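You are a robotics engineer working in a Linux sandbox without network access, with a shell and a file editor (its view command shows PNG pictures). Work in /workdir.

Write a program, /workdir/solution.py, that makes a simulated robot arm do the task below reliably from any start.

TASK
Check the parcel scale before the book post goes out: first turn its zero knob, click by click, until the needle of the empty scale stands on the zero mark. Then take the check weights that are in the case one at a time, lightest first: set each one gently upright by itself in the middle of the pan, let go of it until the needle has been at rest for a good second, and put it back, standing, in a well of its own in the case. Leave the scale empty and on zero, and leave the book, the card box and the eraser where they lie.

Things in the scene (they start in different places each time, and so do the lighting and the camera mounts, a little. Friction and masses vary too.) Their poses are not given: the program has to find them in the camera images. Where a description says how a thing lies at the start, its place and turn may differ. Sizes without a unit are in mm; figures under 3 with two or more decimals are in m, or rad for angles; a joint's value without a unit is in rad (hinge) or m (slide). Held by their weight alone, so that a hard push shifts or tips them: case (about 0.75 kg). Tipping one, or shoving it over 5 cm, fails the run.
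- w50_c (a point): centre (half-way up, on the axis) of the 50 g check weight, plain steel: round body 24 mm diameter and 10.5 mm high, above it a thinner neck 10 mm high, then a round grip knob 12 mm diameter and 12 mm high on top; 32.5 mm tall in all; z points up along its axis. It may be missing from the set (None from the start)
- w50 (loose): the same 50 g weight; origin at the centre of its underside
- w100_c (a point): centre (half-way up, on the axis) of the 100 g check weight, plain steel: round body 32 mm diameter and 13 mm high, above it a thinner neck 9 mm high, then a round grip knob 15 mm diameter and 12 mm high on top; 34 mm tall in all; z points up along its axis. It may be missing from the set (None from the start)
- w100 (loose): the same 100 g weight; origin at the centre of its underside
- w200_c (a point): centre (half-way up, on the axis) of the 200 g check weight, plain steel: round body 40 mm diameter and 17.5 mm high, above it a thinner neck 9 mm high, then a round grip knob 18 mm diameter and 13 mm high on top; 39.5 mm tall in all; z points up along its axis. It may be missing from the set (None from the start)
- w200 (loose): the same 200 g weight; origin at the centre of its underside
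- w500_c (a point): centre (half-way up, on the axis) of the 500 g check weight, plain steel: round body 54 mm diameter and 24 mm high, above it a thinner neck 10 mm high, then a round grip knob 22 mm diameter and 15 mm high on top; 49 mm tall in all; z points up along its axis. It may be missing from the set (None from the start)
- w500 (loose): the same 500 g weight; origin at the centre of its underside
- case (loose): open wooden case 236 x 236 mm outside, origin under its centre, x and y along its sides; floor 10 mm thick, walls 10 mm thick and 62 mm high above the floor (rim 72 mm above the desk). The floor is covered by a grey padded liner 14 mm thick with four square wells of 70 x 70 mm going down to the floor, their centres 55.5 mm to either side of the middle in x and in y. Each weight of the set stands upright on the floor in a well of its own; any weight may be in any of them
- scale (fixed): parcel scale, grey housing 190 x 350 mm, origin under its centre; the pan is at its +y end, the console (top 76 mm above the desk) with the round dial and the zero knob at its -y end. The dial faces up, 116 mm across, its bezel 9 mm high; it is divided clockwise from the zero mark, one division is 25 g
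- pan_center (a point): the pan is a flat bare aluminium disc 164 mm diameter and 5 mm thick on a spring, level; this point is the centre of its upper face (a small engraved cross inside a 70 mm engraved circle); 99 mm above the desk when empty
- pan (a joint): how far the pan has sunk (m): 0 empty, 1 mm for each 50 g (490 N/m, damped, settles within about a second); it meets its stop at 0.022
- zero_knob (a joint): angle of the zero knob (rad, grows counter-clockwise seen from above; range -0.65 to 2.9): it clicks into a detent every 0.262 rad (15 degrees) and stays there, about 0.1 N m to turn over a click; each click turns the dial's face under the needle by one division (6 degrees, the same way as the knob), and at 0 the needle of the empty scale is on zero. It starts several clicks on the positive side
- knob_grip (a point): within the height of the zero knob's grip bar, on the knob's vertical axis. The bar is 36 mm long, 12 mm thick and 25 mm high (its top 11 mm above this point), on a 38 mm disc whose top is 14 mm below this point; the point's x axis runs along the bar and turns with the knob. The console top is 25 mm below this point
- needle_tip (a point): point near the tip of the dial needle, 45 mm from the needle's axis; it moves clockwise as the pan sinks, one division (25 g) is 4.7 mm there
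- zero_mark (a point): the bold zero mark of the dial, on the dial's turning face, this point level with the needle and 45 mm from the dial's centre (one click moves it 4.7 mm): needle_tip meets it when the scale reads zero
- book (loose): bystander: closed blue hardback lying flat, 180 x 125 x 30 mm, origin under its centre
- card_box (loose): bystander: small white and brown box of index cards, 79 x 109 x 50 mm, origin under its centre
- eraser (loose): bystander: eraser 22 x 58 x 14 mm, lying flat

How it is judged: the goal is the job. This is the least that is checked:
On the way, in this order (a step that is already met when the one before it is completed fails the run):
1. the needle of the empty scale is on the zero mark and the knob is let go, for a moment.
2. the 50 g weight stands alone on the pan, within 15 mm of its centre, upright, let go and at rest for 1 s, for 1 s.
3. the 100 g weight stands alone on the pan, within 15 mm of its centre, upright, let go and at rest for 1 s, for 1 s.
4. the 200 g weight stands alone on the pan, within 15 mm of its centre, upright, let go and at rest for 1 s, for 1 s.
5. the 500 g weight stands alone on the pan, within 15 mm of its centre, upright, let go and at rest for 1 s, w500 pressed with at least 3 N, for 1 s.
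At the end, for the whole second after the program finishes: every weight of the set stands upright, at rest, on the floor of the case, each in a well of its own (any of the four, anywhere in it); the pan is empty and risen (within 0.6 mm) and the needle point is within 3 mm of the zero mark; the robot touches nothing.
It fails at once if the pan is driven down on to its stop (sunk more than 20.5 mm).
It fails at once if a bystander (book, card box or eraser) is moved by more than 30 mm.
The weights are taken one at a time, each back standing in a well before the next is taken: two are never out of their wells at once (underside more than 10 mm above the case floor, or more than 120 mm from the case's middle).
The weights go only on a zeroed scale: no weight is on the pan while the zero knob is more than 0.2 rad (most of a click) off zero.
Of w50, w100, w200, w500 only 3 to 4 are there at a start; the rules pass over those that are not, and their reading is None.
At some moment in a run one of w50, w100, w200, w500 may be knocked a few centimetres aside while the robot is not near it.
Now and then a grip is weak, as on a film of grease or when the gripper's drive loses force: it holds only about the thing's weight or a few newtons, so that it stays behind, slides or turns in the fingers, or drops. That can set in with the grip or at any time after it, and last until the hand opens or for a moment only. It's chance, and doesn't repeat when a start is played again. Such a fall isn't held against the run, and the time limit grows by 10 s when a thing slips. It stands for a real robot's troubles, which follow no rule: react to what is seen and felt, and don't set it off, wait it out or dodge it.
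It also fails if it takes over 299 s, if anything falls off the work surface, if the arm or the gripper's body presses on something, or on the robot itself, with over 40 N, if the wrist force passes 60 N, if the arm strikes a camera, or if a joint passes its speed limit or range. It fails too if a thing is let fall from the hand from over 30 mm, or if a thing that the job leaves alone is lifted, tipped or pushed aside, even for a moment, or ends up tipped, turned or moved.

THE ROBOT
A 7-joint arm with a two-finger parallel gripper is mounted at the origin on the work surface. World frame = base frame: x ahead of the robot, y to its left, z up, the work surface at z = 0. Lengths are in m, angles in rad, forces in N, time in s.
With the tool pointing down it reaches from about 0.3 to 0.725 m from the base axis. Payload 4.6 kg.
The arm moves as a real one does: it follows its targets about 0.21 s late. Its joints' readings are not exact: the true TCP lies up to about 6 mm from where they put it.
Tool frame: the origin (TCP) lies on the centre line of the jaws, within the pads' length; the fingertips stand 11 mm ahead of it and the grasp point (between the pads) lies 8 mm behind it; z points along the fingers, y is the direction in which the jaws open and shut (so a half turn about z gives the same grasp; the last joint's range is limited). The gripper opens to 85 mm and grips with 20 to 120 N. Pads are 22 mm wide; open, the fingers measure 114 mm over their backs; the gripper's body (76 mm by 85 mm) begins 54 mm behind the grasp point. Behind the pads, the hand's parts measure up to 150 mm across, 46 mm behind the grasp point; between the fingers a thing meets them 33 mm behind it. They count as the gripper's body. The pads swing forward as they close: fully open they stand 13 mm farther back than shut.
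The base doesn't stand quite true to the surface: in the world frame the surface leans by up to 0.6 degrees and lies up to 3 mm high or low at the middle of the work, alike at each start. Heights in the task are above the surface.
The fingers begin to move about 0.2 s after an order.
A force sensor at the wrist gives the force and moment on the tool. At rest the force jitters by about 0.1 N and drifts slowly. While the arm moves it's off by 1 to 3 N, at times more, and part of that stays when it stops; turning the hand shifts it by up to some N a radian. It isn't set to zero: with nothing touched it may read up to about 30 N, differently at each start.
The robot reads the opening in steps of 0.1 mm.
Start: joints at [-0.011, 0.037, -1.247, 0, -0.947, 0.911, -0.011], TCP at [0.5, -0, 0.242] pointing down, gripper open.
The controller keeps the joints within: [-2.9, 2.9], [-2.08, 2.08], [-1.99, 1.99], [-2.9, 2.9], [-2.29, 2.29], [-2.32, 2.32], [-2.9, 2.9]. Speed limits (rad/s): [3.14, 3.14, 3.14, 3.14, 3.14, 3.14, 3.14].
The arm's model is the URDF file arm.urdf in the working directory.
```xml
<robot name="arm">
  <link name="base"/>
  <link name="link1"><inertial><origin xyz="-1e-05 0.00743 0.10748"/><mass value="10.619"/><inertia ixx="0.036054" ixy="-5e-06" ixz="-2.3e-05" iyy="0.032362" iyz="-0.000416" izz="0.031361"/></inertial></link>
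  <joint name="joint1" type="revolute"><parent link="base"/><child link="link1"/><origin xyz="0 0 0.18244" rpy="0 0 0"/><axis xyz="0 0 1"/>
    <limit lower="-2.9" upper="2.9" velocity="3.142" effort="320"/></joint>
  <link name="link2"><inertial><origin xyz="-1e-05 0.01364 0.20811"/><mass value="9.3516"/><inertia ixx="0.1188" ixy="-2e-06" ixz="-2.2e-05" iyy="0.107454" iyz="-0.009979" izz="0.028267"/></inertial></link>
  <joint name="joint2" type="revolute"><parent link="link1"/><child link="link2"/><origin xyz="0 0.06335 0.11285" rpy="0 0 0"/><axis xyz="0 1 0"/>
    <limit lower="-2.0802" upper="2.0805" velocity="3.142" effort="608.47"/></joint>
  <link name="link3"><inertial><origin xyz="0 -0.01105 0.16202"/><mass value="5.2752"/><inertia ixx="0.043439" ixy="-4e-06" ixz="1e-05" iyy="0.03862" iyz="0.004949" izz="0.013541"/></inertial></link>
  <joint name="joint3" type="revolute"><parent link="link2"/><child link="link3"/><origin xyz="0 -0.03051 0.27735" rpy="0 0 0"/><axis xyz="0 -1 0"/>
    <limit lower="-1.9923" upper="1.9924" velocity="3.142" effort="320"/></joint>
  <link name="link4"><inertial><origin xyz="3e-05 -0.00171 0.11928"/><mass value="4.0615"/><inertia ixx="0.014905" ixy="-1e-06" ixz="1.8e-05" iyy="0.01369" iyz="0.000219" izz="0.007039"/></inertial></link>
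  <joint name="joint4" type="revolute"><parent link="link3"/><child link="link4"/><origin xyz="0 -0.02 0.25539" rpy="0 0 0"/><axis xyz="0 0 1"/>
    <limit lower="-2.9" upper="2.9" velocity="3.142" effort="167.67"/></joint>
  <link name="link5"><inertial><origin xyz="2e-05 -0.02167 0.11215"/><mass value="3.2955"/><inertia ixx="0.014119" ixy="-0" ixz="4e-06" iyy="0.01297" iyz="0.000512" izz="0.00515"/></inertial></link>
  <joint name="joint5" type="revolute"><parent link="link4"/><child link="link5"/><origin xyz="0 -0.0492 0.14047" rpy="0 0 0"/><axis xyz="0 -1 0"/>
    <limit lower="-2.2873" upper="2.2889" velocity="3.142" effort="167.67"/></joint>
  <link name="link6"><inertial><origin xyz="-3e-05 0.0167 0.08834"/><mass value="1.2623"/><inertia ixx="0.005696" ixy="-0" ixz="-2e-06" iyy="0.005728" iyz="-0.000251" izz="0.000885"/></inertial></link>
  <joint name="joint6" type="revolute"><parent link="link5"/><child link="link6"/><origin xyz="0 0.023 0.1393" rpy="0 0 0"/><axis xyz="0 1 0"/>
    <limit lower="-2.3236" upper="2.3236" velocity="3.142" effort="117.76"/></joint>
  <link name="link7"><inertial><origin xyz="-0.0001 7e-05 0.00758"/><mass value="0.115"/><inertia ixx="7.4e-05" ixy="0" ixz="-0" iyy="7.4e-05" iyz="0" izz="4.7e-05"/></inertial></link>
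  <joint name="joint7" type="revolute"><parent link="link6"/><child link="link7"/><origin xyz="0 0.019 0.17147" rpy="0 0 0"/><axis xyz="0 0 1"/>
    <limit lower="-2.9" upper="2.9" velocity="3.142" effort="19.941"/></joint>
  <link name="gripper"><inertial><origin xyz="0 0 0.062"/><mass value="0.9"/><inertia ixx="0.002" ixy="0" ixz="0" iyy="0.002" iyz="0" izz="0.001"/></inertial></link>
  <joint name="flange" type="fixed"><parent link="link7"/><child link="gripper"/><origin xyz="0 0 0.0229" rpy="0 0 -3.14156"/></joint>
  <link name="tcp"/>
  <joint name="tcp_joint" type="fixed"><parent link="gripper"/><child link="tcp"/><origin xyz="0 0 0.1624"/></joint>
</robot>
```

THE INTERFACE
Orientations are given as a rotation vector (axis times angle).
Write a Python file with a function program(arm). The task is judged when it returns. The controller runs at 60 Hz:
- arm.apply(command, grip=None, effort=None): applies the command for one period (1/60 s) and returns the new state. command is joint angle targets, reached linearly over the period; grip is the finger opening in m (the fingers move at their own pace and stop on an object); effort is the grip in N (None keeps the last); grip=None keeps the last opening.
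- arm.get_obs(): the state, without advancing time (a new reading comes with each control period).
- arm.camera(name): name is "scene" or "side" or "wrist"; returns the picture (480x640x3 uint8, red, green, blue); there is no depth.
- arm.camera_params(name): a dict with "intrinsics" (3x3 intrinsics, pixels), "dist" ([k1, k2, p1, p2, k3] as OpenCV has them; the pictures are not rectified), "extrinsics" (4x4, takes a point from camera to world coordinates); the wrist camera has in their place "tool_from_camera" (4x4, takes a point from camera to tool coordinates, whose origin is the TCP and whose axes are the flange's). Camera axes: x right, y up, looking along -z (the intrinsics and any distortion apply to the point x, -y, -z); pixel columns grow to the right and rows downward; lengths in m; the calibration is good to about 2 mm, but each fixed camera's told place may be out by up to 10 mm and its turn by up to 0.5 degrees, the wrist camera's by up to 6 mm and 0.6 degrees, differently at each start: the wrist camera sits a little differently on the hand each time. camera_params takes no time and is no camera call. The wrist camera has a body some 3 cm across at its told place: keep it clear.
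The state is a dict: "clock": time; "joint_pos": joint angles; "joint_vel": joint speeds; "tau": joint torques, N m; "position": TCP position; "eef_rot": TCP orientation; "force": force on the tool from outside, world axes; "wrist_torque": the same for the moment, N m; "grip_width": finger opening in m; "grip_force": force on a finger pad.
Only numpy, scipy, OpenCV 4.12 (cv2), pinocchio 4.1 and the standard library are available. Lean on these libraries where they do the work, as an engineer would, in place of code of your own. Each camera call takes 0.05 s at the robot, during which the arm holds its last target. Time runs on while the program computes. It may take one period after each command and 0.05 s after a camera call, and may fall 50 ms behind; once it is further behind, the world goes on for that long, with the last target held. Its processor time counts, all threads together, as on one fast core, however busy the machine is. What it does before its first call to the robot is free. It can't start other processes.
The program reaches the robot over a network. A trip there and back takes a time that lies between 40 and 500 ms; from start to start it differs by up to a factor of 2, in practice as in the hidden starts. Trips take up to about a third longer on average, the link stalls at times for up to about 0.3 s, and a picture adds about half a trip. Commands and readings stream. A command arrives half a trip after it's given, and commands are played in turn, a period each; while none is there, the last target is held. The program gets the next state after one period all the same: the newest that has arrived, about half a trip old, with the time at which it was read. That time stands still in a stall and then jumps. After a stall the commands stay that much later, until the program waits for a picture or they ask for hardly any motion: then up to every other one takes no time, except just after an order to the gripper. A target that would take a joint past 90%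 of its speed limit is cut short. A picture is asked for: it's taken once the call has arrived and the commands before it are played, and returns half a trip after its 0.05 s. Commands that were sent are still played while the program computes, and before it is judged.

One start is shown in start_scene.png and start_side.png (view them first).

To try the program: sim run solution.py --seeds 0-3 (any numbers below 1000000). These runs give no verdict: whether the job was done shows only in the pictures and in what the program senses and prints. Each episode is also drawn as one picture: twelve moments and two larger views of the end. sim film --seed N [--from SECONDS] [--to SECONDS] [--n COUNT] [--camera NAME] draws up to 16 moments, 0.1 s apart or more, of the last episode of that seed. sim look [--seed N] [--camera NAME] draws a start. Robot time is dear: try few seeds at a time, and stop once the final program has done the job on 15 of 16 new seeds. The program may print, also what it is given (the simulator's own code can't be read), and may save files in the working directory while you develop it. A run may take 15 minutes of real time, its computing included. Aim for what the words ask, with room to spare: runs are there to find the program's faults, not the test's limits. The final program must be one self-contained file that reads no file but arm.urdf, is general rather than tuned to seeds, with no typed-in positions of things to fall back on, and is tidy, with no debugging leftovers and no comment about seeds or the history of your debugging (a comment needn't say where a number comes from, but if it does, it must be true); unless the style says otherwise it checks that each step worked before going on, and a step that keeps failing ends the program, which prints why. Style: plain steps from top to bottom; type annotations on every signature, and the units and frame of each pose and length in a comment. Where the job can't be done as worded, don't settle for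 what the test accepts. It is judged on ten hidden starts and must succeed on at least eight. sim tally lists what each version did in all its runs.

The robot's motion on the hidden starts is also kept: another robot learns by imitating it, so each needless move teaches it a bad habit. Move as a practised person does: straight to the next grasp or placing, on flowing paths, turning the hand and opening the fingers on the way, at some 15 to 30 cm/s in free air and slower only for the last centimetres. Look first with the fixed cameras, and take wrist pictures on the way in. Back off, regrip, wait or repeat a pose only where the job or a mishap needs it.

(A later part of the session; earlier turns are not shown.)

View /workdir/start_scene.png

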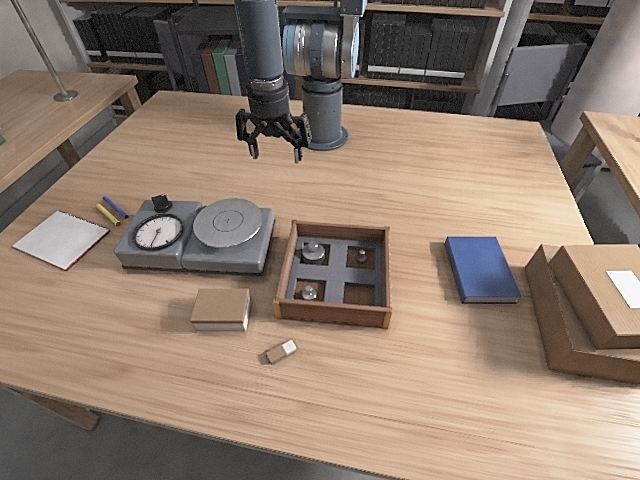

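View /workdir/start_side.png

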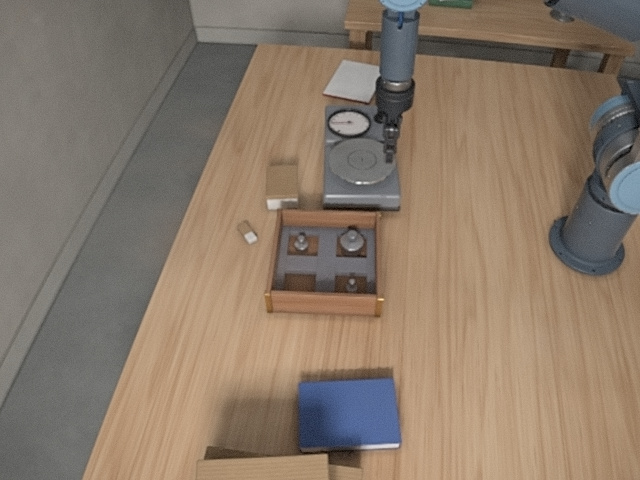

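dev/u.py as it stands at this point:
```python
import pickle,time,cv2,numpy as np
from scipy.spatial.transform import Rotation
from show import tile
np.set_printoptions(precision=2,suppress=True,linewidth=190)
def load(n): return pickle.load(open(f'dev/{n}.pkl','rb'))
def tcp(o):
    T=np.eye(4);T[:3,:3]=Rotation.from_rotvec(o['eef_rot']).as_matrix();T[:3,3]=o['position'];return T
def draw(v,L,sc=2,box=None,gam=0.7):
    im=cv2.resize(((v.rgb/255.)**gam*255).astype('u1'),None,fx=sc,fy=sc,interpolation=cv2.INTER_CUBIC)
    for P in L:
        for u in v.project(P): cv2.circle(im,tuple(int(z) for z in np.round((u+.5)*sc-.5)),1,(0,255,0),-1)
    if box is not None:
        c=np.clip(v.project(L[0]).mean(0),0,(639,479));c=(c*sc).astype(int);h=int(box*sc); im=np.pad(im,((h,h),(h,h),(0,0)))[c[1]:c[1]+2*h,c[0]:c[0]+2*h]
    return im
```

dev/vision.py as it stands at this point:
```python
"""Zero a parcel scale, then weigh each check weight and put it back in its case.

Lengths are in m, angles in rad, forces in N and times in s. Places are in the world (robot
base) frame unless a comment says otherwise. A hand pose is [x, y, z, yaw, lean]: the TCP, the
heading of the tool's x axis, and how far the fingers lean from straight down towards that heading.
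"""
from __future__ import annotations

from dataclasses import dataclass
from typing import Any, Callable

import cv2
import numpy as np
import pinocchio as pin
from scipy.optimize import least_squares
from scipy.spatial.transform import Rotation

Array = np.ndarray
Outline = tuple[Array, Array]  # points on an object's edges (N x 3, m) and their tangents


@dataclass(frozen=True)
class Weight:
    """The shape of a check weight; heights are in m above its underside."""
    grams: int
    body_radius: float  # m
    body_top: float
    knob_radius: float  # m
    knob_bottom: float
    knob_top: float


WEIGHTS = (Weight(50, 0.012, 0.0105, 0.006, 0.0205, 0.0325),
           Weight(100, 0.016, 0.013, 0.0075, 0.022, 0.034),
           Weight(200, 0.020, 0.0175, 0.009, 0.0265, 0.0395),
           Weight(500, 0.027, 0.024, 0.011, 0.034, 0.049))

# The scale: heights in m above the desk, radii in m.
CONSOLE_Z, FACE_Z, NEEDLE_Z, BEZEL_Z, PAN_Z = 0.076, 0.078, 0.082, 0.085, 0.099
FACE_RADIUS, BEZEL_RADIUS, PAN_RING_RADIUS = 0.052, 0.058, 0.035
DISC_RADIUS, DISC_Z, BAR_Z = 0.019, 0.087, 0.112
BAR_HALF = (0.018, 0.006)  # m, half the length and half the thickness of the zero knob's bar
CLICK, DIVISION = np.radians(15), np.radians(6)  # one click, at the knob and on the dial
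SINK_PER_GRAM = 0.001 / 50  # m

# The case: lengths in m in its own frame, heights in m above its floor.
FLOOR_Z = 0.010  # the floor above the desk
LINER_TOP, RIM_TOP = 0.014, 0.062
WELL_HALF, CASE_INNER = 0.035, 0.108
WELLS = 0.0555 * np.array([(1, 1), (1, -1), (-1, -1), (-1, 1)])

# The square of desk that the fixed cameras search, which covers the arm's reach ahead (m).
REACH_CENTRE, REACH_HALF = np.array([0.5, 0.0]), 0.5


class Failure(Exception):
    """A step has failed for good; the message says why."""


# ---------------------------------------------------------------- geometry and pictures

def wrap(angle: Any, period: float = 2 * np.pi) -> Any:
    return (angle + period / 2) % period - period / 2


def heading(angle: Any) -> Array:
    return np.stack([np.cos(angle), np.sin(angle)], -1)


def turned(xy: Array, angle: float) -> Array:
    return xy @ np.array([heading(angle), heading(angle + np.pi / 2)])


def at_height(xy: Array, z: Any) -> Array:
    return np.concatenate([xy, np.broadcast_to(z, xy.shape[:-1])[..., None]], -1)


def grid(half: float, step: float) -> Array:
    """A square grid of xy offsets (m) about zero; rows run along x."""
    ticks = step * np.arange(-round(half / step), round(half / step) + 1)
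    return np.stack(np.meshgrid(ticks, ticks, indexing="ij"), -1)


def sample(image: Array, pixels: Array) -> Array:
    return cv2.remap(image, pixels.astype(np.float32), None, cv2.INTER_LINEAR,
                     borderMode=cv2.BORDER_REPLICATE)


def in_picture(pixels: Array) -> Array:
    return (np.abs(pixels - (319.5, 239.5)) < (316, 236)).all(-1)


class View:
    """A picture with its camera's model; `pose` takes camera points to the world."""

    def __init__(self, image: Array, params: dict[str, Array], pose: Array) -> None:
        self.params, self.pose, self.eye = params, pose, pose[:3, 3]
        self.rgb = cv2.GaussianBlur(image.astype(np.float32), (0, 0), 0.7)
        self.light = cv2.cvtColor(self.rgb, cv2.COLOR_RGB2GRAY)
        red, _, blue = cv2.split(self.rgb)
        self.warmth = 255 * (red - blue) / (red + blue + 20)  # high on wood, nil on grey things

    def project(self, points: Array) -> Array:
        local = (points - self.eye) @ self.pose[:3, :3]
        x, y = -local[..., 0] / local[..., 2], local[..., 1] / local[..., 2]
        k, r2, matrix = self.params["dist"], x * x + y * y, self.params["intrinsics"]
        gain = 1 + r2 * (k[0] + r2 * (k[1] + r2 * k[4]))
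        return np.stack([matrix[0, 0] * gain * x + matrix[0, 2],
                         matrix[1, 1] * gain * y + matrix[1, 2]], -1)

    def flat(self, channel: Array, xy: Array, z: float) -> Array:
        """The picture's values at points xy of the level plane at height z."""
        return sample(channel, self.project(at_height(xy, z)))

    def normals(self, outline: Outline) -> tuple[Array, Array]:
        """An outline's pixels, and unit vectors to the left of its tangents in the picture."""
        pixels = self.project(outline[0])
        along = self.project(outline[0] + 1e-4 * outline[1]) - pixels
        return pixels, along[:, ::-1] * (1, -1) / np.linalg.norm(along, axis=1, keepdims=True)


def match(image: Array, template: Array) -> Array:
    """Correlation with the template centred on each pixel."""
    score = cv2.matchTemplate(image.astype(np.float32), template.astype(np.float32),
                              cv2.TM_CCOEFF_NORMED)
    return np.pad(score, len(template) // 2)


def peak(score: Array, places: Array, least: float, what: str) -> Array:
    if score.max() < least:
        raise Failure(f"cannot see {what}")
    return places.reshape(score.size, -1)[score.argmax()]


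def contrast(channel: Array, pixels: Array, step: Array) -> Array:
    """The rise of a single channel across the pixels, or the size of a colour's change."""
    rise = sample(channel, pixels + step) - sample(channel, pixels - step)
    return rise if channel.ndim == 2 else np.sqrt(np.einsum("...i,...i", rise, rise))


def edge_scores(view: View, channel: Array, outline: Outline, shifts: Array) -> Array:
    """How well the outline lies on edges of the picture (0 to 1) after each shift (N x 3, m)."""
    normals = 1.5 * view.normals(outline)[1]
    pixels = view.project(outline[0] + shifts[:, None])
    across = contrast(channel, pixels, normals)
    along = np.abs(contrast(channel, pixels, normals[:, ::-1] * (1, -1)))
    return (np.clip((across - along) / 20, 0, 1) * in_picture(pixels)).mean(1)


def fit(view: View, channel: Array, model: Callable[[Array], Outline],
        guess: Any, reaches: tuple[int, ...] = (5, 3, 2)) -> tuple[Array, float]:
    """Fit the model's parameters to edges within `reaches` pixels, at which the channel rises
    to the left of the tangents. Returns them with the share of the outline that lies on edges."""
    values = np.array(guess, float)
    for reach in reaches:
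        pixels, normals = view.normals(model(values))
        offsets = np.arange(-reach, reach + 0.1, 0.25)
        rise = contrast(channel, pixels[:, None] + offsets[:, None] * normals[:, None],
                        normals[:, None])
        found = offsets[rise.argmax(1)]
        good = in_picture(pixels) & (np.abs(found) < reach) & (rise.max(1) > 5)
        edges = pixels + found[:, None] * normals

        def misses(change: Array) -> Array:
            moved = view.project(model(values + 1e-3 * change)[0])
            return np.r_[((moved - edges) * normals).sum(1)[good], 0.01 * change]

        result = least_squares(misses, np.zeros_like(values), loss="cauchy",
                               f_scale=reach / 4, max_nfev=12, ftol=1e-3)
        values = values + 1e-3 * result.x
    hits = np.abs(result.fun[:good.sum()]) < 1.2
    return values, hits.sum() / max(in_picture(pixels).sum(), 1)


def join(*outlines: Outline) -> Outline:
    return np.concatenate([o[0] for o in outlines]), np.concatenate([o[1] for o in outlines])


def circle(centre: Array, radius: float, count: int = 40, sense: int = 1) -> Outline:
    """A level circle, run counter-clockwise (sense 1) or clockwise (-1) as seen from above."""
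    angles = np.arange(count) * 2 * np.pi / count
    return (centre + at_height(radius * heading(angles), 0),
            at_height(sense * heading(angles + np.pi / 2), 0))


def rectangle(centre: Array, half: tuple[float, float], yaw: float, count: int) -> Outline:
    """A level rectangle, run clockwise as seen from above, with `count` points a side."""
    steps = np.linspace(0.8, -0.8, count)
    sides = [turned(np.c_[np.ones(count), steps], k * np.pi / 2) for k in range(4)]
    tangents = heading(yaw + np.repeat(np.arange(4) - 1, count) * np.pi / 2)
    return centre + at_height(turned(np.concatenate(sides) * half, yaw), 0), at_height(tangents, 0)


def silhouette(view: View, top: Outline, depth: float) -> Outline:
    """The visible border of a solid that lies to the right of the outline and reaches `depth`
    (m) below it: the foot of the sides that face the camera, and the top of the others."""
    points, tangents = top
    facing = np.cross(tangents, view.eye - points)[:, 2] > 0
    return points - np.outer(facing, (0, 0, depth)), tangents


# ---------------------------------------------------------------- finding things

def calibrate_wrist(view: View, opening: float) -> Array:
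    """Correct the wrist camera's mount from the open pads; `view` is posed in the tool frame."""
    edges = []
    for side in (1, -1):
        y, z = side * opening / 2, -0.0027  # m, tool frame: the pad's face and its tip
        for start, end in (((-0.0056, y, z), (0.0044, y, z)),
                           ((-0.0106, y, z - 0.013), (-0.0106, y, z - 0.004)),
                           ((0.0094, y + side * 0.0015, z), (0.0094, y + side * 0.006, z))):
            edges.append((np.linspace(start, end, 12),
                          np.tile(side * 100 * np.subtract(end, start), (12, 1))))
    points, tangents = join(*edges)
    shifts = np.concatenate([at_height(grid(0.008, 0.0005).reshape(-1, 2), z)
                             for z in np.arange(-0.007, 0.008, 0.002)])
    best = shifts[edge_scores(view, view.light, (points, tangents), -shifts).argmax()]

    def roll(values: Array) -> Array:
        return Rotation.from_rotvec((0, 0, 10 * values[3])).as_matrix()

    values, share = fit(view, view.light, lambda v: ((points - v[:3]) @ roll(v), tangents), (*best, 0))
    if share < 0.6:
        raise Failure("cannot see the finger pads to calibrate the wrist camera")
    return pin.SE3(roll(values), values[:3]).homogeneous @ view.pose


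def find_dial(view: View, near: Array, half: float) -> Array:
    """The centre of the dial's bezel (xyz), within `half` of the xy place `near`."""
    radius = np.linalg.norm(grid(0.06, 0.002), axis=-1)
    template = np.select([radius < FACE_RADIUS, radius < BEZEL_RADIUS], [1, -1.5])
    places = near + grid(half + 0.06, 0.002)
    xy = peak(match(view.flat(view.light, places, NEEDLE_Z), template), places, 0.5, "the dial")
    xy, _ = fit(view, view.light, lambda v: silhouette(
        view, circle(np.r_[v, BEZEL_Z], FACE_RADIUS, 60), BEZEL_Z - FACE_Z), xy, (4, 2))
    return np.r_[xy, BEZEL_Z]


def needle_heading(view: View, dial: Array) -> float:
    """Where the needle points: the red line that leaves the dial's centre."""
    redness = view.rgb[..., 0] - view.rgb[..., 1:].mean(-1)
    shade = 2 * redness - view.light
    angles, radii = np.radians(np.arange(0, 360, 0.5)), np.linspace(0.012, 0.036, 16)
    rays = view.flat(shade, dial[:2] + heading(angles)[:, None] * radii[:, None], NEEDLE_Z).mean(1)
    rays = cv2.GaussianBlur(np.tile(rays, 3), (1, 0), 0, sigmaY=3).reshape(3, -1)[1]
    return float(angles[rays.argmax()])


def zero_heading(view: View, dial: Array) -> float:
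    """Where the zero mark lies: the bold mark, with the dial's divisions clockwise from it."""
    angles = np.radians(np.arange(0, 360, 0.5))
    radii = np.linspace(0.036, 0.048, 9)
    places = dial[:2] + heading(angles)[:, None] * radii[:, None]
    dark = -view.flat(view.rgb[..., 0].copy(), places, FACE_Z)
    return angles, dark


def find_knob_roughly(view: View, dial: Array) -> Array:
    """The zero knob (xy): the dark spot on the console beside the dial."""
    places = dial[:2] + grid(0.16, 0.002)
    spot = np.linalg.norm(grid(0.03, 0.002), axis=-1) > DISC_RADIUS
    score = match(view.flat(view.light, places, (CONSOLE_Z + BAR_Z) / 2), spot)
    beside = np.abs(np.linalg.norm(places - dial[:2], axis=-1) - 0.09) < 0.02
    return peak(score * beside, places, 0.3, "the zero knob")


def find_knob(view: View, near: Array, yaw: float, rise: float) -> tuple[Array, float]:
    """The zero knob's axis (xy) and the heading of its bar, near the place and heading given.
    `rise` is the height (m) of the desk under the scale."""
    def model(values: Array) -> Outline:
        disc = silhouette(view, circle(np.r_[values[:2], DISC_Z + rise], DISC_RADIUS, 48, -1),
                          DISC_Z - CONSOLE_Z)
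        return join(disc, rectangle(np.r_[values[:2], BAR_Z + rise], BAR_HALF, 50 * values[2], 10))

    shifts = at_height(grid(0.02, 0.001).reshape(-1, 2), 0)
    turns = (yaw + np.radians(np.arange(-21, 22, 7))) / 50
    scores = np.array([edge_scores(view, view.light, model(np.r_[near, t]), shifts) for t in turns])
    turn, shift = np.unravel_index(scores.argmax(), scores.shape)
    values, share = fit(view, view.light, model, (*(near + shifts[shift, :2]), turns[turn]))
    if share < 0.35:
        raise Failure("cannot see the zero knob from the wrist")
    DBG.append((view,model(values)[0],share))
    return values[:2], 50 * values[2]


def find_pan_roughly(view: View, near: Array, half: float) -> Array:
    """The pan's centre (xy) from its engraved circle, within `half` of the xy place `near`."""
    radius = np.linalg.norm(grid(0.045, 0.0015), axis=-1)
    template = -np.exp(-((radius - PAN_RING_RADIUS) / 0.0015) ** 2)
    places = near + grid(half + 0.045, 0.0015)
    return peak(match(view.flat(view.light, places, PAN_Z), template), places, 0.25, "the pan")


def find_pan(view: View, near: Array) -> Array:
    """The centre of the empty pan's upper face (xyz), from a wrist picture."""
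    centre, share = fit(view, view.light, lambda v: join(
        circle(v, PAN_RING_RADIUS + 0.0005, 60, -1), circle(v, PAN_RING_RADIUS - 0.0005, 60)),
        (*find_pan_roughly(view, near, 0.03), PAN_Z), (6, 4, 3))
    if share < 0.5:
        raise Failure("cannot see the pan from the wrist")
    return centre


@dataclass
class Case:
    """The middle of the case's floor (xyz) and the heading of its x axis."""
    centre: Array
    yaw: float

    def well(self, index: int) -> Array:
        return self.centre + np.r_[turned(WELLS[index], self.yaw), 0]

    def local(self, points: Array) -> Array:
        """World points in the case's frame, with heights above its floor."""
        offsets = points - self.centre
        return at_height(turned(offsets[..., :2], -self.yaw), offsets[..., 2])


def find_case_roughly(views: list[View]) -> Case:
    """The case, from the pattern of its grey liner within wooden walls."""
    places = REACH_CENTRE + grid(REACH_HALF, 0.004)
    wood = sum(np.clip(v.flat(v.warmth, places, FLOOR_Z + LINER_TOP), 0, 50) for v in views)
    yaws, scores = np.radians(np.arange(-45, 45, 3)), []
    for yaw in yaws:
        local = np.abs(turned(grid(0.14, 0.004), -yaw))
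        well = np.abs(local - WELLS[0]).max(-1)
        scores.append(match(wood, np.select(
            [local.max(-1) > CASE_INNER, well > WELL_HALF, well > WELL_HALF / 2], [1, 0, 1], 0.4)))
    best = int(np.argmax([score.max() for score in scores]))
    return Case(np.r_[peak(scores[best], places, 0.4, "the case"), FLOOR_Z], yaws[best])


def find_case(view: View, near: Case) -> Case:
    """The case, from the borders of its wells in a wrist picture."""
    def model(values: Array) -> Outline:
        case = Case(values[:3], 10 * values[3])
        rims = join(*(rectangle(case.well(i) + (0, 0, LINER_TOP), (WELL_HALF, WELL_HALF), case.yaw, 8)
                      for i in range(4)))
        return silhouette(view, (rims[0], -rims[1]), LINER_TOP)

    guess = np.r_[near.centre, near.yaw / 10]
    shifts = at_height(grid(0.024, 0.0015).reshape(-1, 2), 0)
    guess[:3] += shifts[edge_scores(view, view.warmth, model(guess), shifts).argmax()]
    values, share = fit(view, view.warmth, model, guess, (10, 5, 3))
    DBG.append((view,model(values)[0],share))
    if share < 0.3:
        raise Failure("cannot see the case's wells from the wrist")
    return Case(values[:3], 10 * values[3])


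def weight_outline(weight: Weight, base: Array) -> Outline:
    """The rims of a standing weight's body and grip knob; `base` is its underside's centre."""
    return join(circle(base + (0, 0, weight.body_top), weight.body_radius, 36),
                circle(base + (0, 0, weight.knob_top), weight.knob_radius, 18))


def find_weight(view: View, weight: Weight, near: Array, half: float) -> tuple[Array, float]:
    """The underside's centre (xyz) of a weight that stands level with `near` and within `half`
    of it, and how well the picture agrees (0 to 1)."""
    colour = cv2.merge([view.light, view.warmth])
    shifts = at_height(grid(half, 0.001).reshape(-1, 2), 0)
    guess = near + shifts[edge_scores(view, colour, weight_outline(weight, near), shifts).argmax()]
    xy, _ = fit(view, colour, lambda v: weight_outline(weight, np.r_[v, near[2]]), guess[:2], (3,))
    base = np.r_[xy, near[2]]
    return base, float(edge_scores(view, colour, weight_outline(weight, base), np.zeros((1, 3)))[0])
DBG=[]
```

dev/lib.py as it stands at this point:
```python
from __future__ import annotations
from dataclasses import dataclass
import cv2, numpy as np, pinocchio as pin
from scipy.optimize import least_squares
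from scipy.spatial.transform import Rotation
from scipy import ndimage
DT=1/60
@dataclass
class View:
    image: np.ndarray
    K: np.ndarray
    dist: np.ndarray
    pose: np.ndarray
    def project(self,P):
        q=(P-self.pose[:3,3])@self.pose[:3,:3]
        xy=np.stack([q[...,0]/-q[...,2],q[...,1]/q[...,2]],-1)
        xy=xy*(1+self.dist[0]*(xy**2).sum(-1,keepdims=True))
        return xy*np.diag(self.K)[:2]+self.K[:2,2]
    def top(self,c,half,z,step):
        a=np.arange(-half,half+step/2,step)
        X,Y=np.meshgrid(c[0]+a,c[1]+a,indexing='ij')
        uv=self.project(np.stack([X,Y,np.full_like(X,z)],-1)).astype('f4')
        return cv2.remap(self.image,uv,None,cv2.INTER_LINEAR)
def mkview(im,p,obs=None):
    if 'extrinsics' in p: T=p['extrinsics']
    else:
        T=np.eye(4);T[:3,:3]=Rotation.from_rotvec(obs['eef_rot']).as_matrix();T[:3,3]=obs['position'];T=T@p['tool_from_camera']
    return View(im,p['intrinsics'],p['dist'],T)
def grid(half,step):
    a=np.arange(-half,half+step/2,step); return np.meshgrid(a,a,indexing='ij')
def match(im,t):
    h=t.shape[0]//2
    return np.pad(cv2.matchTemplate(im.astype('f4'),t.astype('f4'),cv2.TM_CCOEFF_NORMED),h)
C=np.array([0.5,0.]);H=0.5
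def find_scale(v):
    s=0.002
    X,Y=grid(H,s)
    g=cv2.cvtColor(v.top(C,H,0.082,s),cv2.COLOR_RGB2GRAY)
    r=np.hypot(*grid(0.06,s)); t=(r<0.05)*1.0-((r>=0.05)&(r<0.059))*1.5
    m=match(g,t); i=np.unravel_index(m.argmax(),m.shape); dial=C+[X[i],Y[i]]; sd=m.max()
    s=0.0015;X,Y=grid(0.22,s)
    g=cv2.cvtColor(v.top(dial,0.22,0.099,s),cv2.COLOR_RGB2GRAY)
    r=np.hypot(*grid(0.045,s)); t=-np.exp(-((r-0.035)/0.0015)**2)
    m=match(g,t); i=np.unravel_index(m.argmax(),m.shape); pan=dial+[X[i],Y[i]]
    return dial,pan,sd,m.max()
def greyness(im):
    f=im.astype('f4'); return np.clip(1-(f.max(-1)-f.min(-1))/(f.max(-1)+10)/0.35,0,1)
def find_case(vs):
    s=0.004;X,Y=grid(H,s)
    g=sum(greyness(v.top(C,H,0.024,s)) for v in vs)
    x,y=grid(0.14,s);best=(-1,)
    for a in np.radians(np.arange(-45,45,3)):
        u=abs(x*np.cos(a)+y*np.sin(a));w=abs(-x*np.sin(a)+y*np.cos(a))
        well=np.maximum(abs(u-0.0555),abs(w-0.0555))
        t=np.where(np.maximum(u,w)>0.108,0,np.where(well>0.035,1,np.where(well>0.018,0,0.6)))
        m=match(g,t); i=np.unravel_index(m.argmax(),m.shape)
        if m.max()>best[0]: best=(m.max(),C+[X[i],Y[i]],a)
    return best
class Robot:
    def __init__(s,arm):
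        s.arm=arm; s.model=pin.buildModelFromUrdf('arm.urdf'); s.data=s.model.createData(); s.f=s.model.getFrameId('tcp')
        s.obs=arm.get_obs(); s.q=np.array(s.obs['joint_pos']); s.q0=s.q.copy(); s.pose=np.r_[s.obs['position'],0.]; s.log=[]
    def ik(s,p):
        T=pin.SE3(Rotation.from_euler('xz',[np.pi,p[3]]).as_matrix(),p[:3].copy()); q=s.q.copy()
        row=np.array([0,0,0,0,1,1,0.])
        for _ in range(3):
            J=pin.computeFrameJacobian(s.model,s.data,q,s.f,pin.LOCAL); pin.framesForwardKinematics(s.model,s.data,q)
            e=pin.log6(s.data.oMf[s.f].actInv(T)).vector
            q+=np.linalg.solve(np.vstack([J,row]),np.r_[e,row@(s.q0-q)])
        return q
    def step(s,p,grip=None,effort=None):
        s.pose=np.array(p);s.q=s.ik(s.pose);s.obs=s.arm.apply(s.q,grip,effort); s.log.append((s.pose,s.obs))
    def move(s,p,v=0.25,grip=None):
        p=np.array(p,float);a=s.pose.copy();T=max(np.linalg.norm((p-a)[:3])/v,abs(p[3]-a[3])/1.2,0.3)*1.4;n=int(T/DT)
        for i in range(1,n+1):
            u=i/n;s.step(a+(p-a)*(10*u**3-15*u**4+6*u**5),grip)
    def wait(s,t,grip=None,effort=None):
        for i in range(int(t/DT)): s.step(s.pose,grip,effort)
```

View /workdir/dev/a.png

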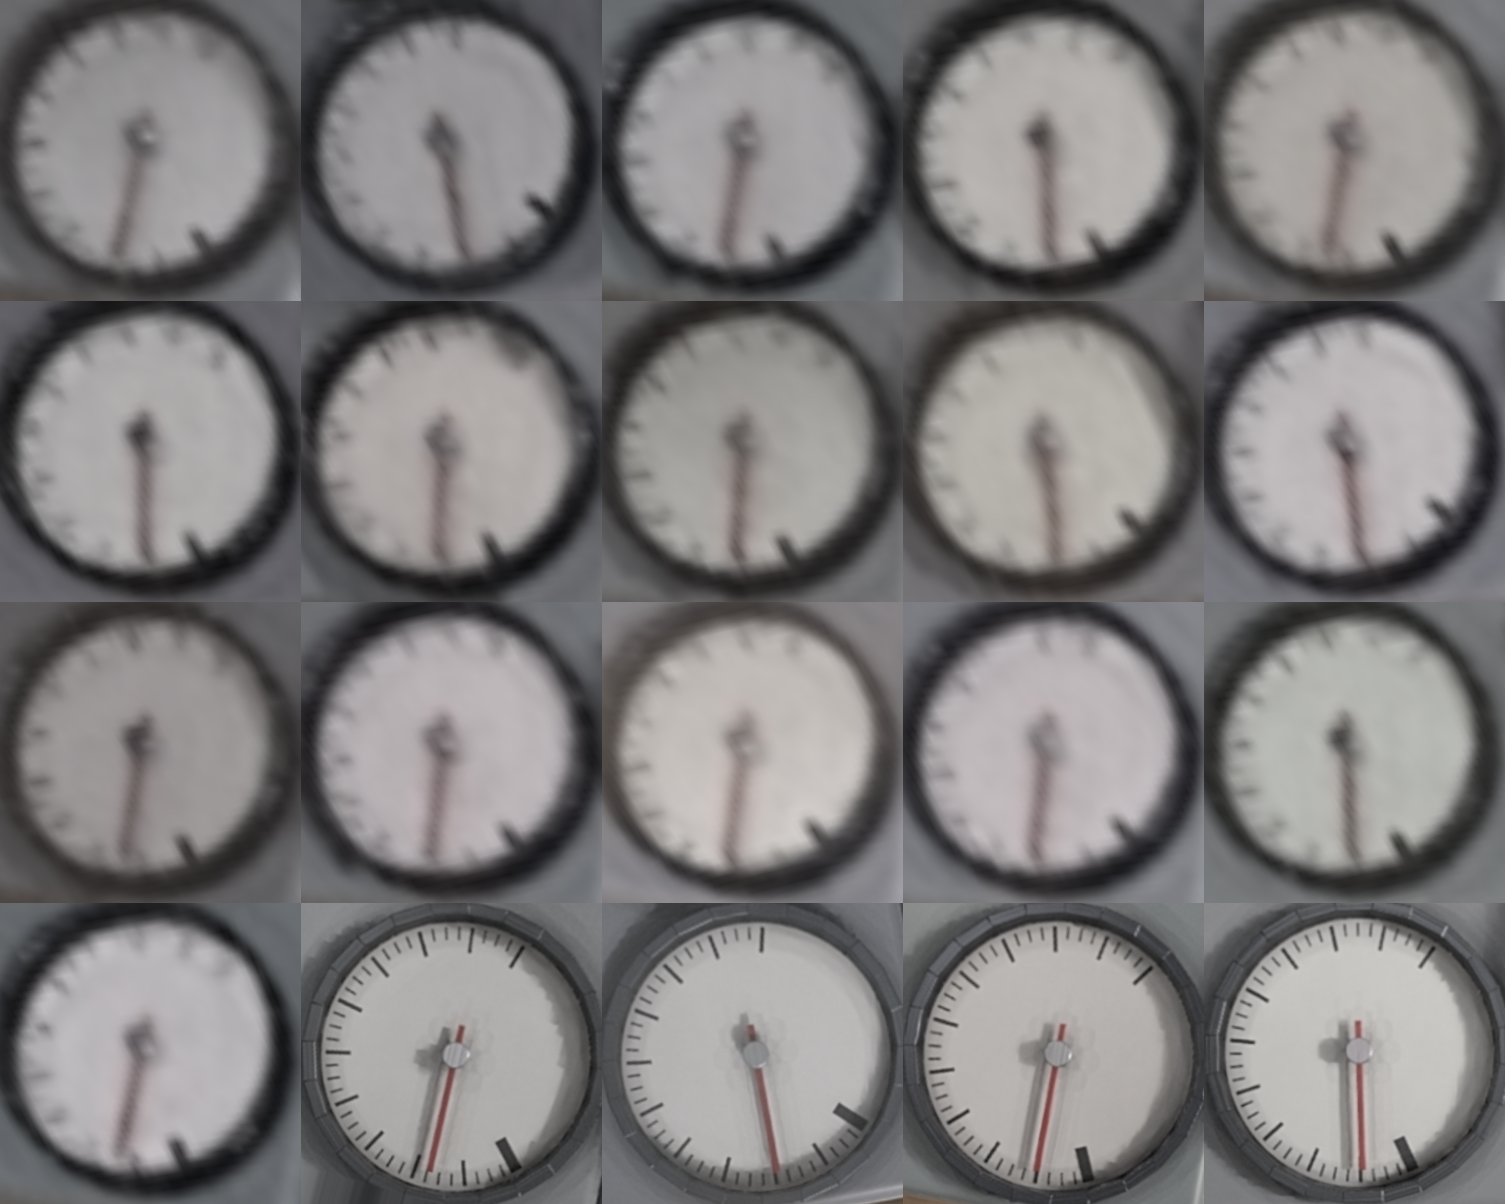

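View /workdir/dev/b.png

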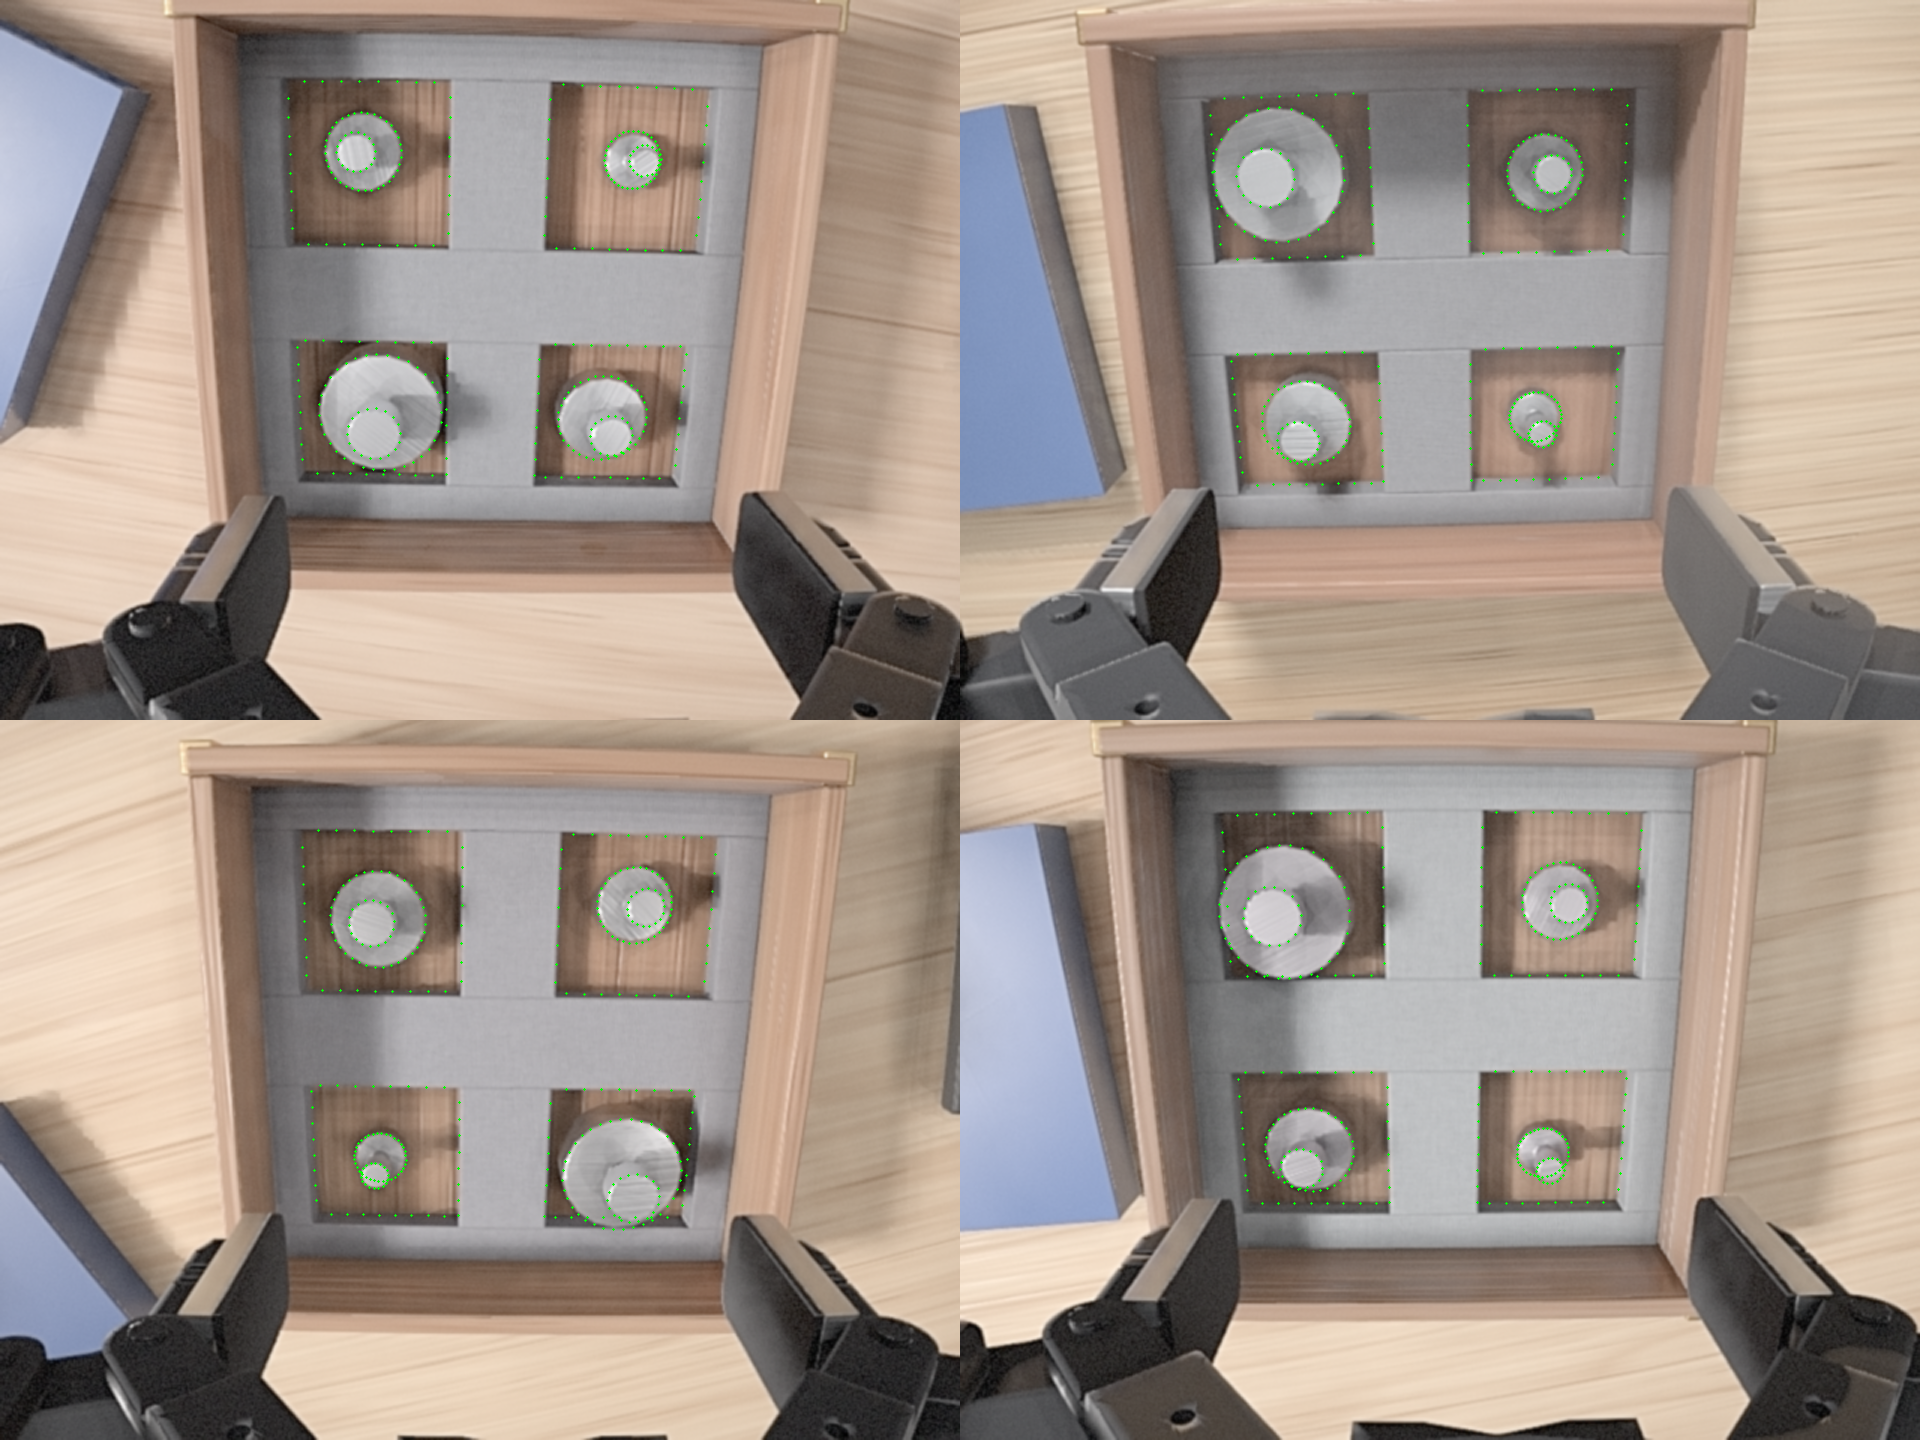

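```bash
cd /workdir; python3 - <<'E'
s=open('dev/vision.py').read()
a=s.index('def needle_heading'); b=s.index('def find_knob(view')
s=s[:a]+'''def needle_heading(view: View, dial: Array) -> float:
    """Where the needle points: the heading of the red line that leaves the dial's centre."""
    red, green, blue = cv2.split(view.rgb)
    redness = (2 * red - green - blue) / (view.light + 20)
    radii = np.linspace(0.011, 0.043, 24)[:, None]

    def best(angles: Array, aside: Array) -> float:
        angles, aside = (a.ravel() for a in np.meshgrid(angles, aside))
        starts = dial[:2] + aside[:, None] * heading(angles + np.pi / 2)
        rays = view.flat(redness, starts[:, None] + heading(angles)[:, None] * radii, NEEDLE_Z).mean(1)
        return float(np.average(angles, weights=np.exp(40 * (rays - rays.max()) / np.ptp(rays))))

    rough = best(np.radians(np.arange(-270, 90)), np.zeros(1))
    return float(wrap(best(rough + np.radians(np.arange(-9, 9.1, 0.25)), np.linspace(-0.003, 0.003, 21))))


def zero_heading(view: View, dial: Array) -> float:
    """Where the zero mark lies: the heading of the widest, darkest mark on the dial's face."""
    angles, radii = np.radians(np.arange(0, 360, 0.5)), np.linspace(0.037, 0.045, 9)[:, None]
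    ring = view.flat(view.rgb[..., 0].copy(), dial[:2] + heading(angles)[:, None] * radii, FACE_Z).mean(1)
    darkness = 1 - ring / ndimage.median_filter(ring, 61, mode="wrap")
    return float(angles[ndimage.gaussian_filter1d(darkness, 4, mode="wrap").argmax()])


def find_knob_roughly(view: View, dial: Array) -> Array:
    """The zero knob (xy): the dark spot on the console beside the dial."""
    places = dial[:2] + grid(0.16, 0.002)
    distance = np.linalg.norm(places - dial[:2], axis=-1)
    light = view.flat(view.light, places, DISC_Z)
    console = np.percentile(light[np.abs(distance - 0.075) < 0.008], 40)
    darkness = cv2.GaussianBlur(np.clip(1 - light / console, 0, 1) * (distance > 0.068), (0, 0), 5)
    return peak(darkness * (np.abs(distance - 0.09) < 0.012), places, 0.2, "the zero knob")


'''+s[b:]
s=s.replace("from scipy.optimize","from scipy import ndimage\nfrom scipy.optimize")
open('dev/vision.py','w').write(s)
E
cat > dev/t6.py <<'E'
from vision import *
from u import *
W=[];W2=[]
for s in range(16):
    d=load(f's{s}'); im,p=d['scene']; v=View(im,p,p['extrinsics'])
    dial=find_dial(v,REACH_CENTRE,REACH_HALF); k=find_knob_roughly(v,dial); pan=find_pan_roughly(v,dial[:2],0.2); n=needle_heading(v,dial); z=zero_heading(v,dial)
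    print(s,turned(k-dial[:2],-n)*1e3,turned(pan-dial[:2],-n)*1e3,np.degrees([n,n+np.arctan2(*(pan-dial[:2]))]),np.array([wrap(z-n)/DIVISION]))
for s in range(4):
    d=load(f'a{s}'); im,p,o=d['w0']; T=calibrate_wrist(View(im,p,p['tool_from_camera']),o['grip_width'])
    V={k:View(x[0],x[1],x[1]['extrinsics'] if 'extrinsics' in x[1] else tcp(x[2])@T) for k,x in d.items() if k!='log'}
    dial=find_dial(V['scene'],REACH_CENTRE,REACH_HALF); v=V['k1']; d2=find_dial(v,dial[:2],0.03)
    n=needle_heading(v,d2);z=zero_heading(v,d2);c=wrap(z-n)/DIVISION; pan=find_pan(V['pan'],find_pan_roughly(V['scene'],dial[:2],0.2))
    print(np.degrees([n]),c,pan*1e3,turned(pan[:2]-d2[:2],-n)*1e3)
    print(fit(v,v.light,lambda x:silhouette(v,circle(np.r_[x[:2],BEZEL_Z+pan[2]-PAN_Z],x[2],60),0.007),np.r_[d2[:2],0.052])[0]*1e3,d2*1e3)
    for k in('k1','k2'):
        t=time.time();kk,a=find_knob(V[k],find_knob_roughly(V['scene'],dial),n+round(c)*CLICK,pan[2]-PAN_Z); print(k,turned(kk-d2[:2],-n)*1e3,(a-n)/CLICK,DBG[-1][2],time.time()-t); W.append(draw(V[k],[DBG[-1][1]],3,80))
tile(W,4)
E
python3 dev/t6.py
```

View /workdir/dev/a.png

```text
0 [-87.2  -22.62] [-28.2  168.83] [-11.99  -9.48] [6.83]
1 [-85.03 -18.07] [-27.01 167.25] [11.03 -9.17] [7.75]
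2 [-82.23 -17.63] [-25.89 166.  ] [-9.37 -8.86] [3.81]
3 [-85.35 -23.57] [-25.76 168.07] [ 2.99 -8.71] [3.67]
4 [-85.72 -20.78] [-27.66 170.28] [-9.72 -9.23] [5.2]
5 [-86.34 -18.49] [-24.   171.45] [ 1.   -7.97] [3.92]
6 [-81.32 -20.87] [-25.44 168.71] [-2.01 -8.57] [4.09]
7 [-82.9  -20.96] [-25.04 168.31] [-3.4  -8.46] [3.73]
8 [-89.47 -26.2 ] [-24.86 168.82] [ 6.39 -8.38] [6.93]
9 [-87.85 -22.22] [-26.93 167.24] [ 7.84 -9.15] [7.94]
10 [-83.99 -19.41] [-28.06 167.17] [-9.02 -9.53] [4.92]
11 [-91.71 -27.38] [-27.68 169.07] [-5.78 -9.3 ] [6.8]
12 [-89.71 -22.73] [-28.08 167.22] [-8.01 -9.53] [7.75]
13 [-88.02 -23.43] [-28.34 167.44] [-6.06 -9.61] [7.93]
14 [-85.54 -22.87] [-27.45 166.97] [ 3.47 -9.34] [3.84]
15 [-84.26 -17.23] [-27.79 165.79] [-11.56  -9.52] [4.59]
[-12.57] 6.927926267395934 [ 600.93 -108.55  102.49] [-28.45 171.11]
[ 592.84 -280.14   52.96] [ 591.46 -281.75   85.  ]
k1 [-88.76 -21.38] 6.808412691839916 0.45454545454545453 0.12024974822998047
k2 [-90.35 -22.22] 6.827512153820634 0.4431818181818182 0.10590481758117676
Traceback (most recent call last):
  File "/workdir/dev/t6.py", line 12, in <module>
    n=needle_heading(v,d2);z=zero_heading(v,d2);c=wrap(z-n)/DIVISION; pan=find_pan(V['pan'],find_pan_roughly(V['scene'],dial[:2],0.2))
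                                                                          ~~~~~~~~^^^^^^^^^^^^^^^^^^^^^^^^^^^^^^^^^^^^^^^^^^^^^^^^^^^^
  File "/workdir/dev/vision.py", line 305, in find_pan
    (*find_pan_roughly(view, near, 0.03), PAN_Z), (6, 4, 3))
      ~~~~~~~~~~~~~~~~^^^^^^^^^^^^^^^^^^
  File "/workdir/dev/vision.py", line 298, in find_pan_roughly
    return peak(match(view.flat(view.light, places, PAN_Z), template), places, 0.25, "the pan")
  File "/workdir/dev/vision.py", line 132, in peak
    raise Failure(f"cannot see {what}")
vision.Failure: cannot see the pan
```

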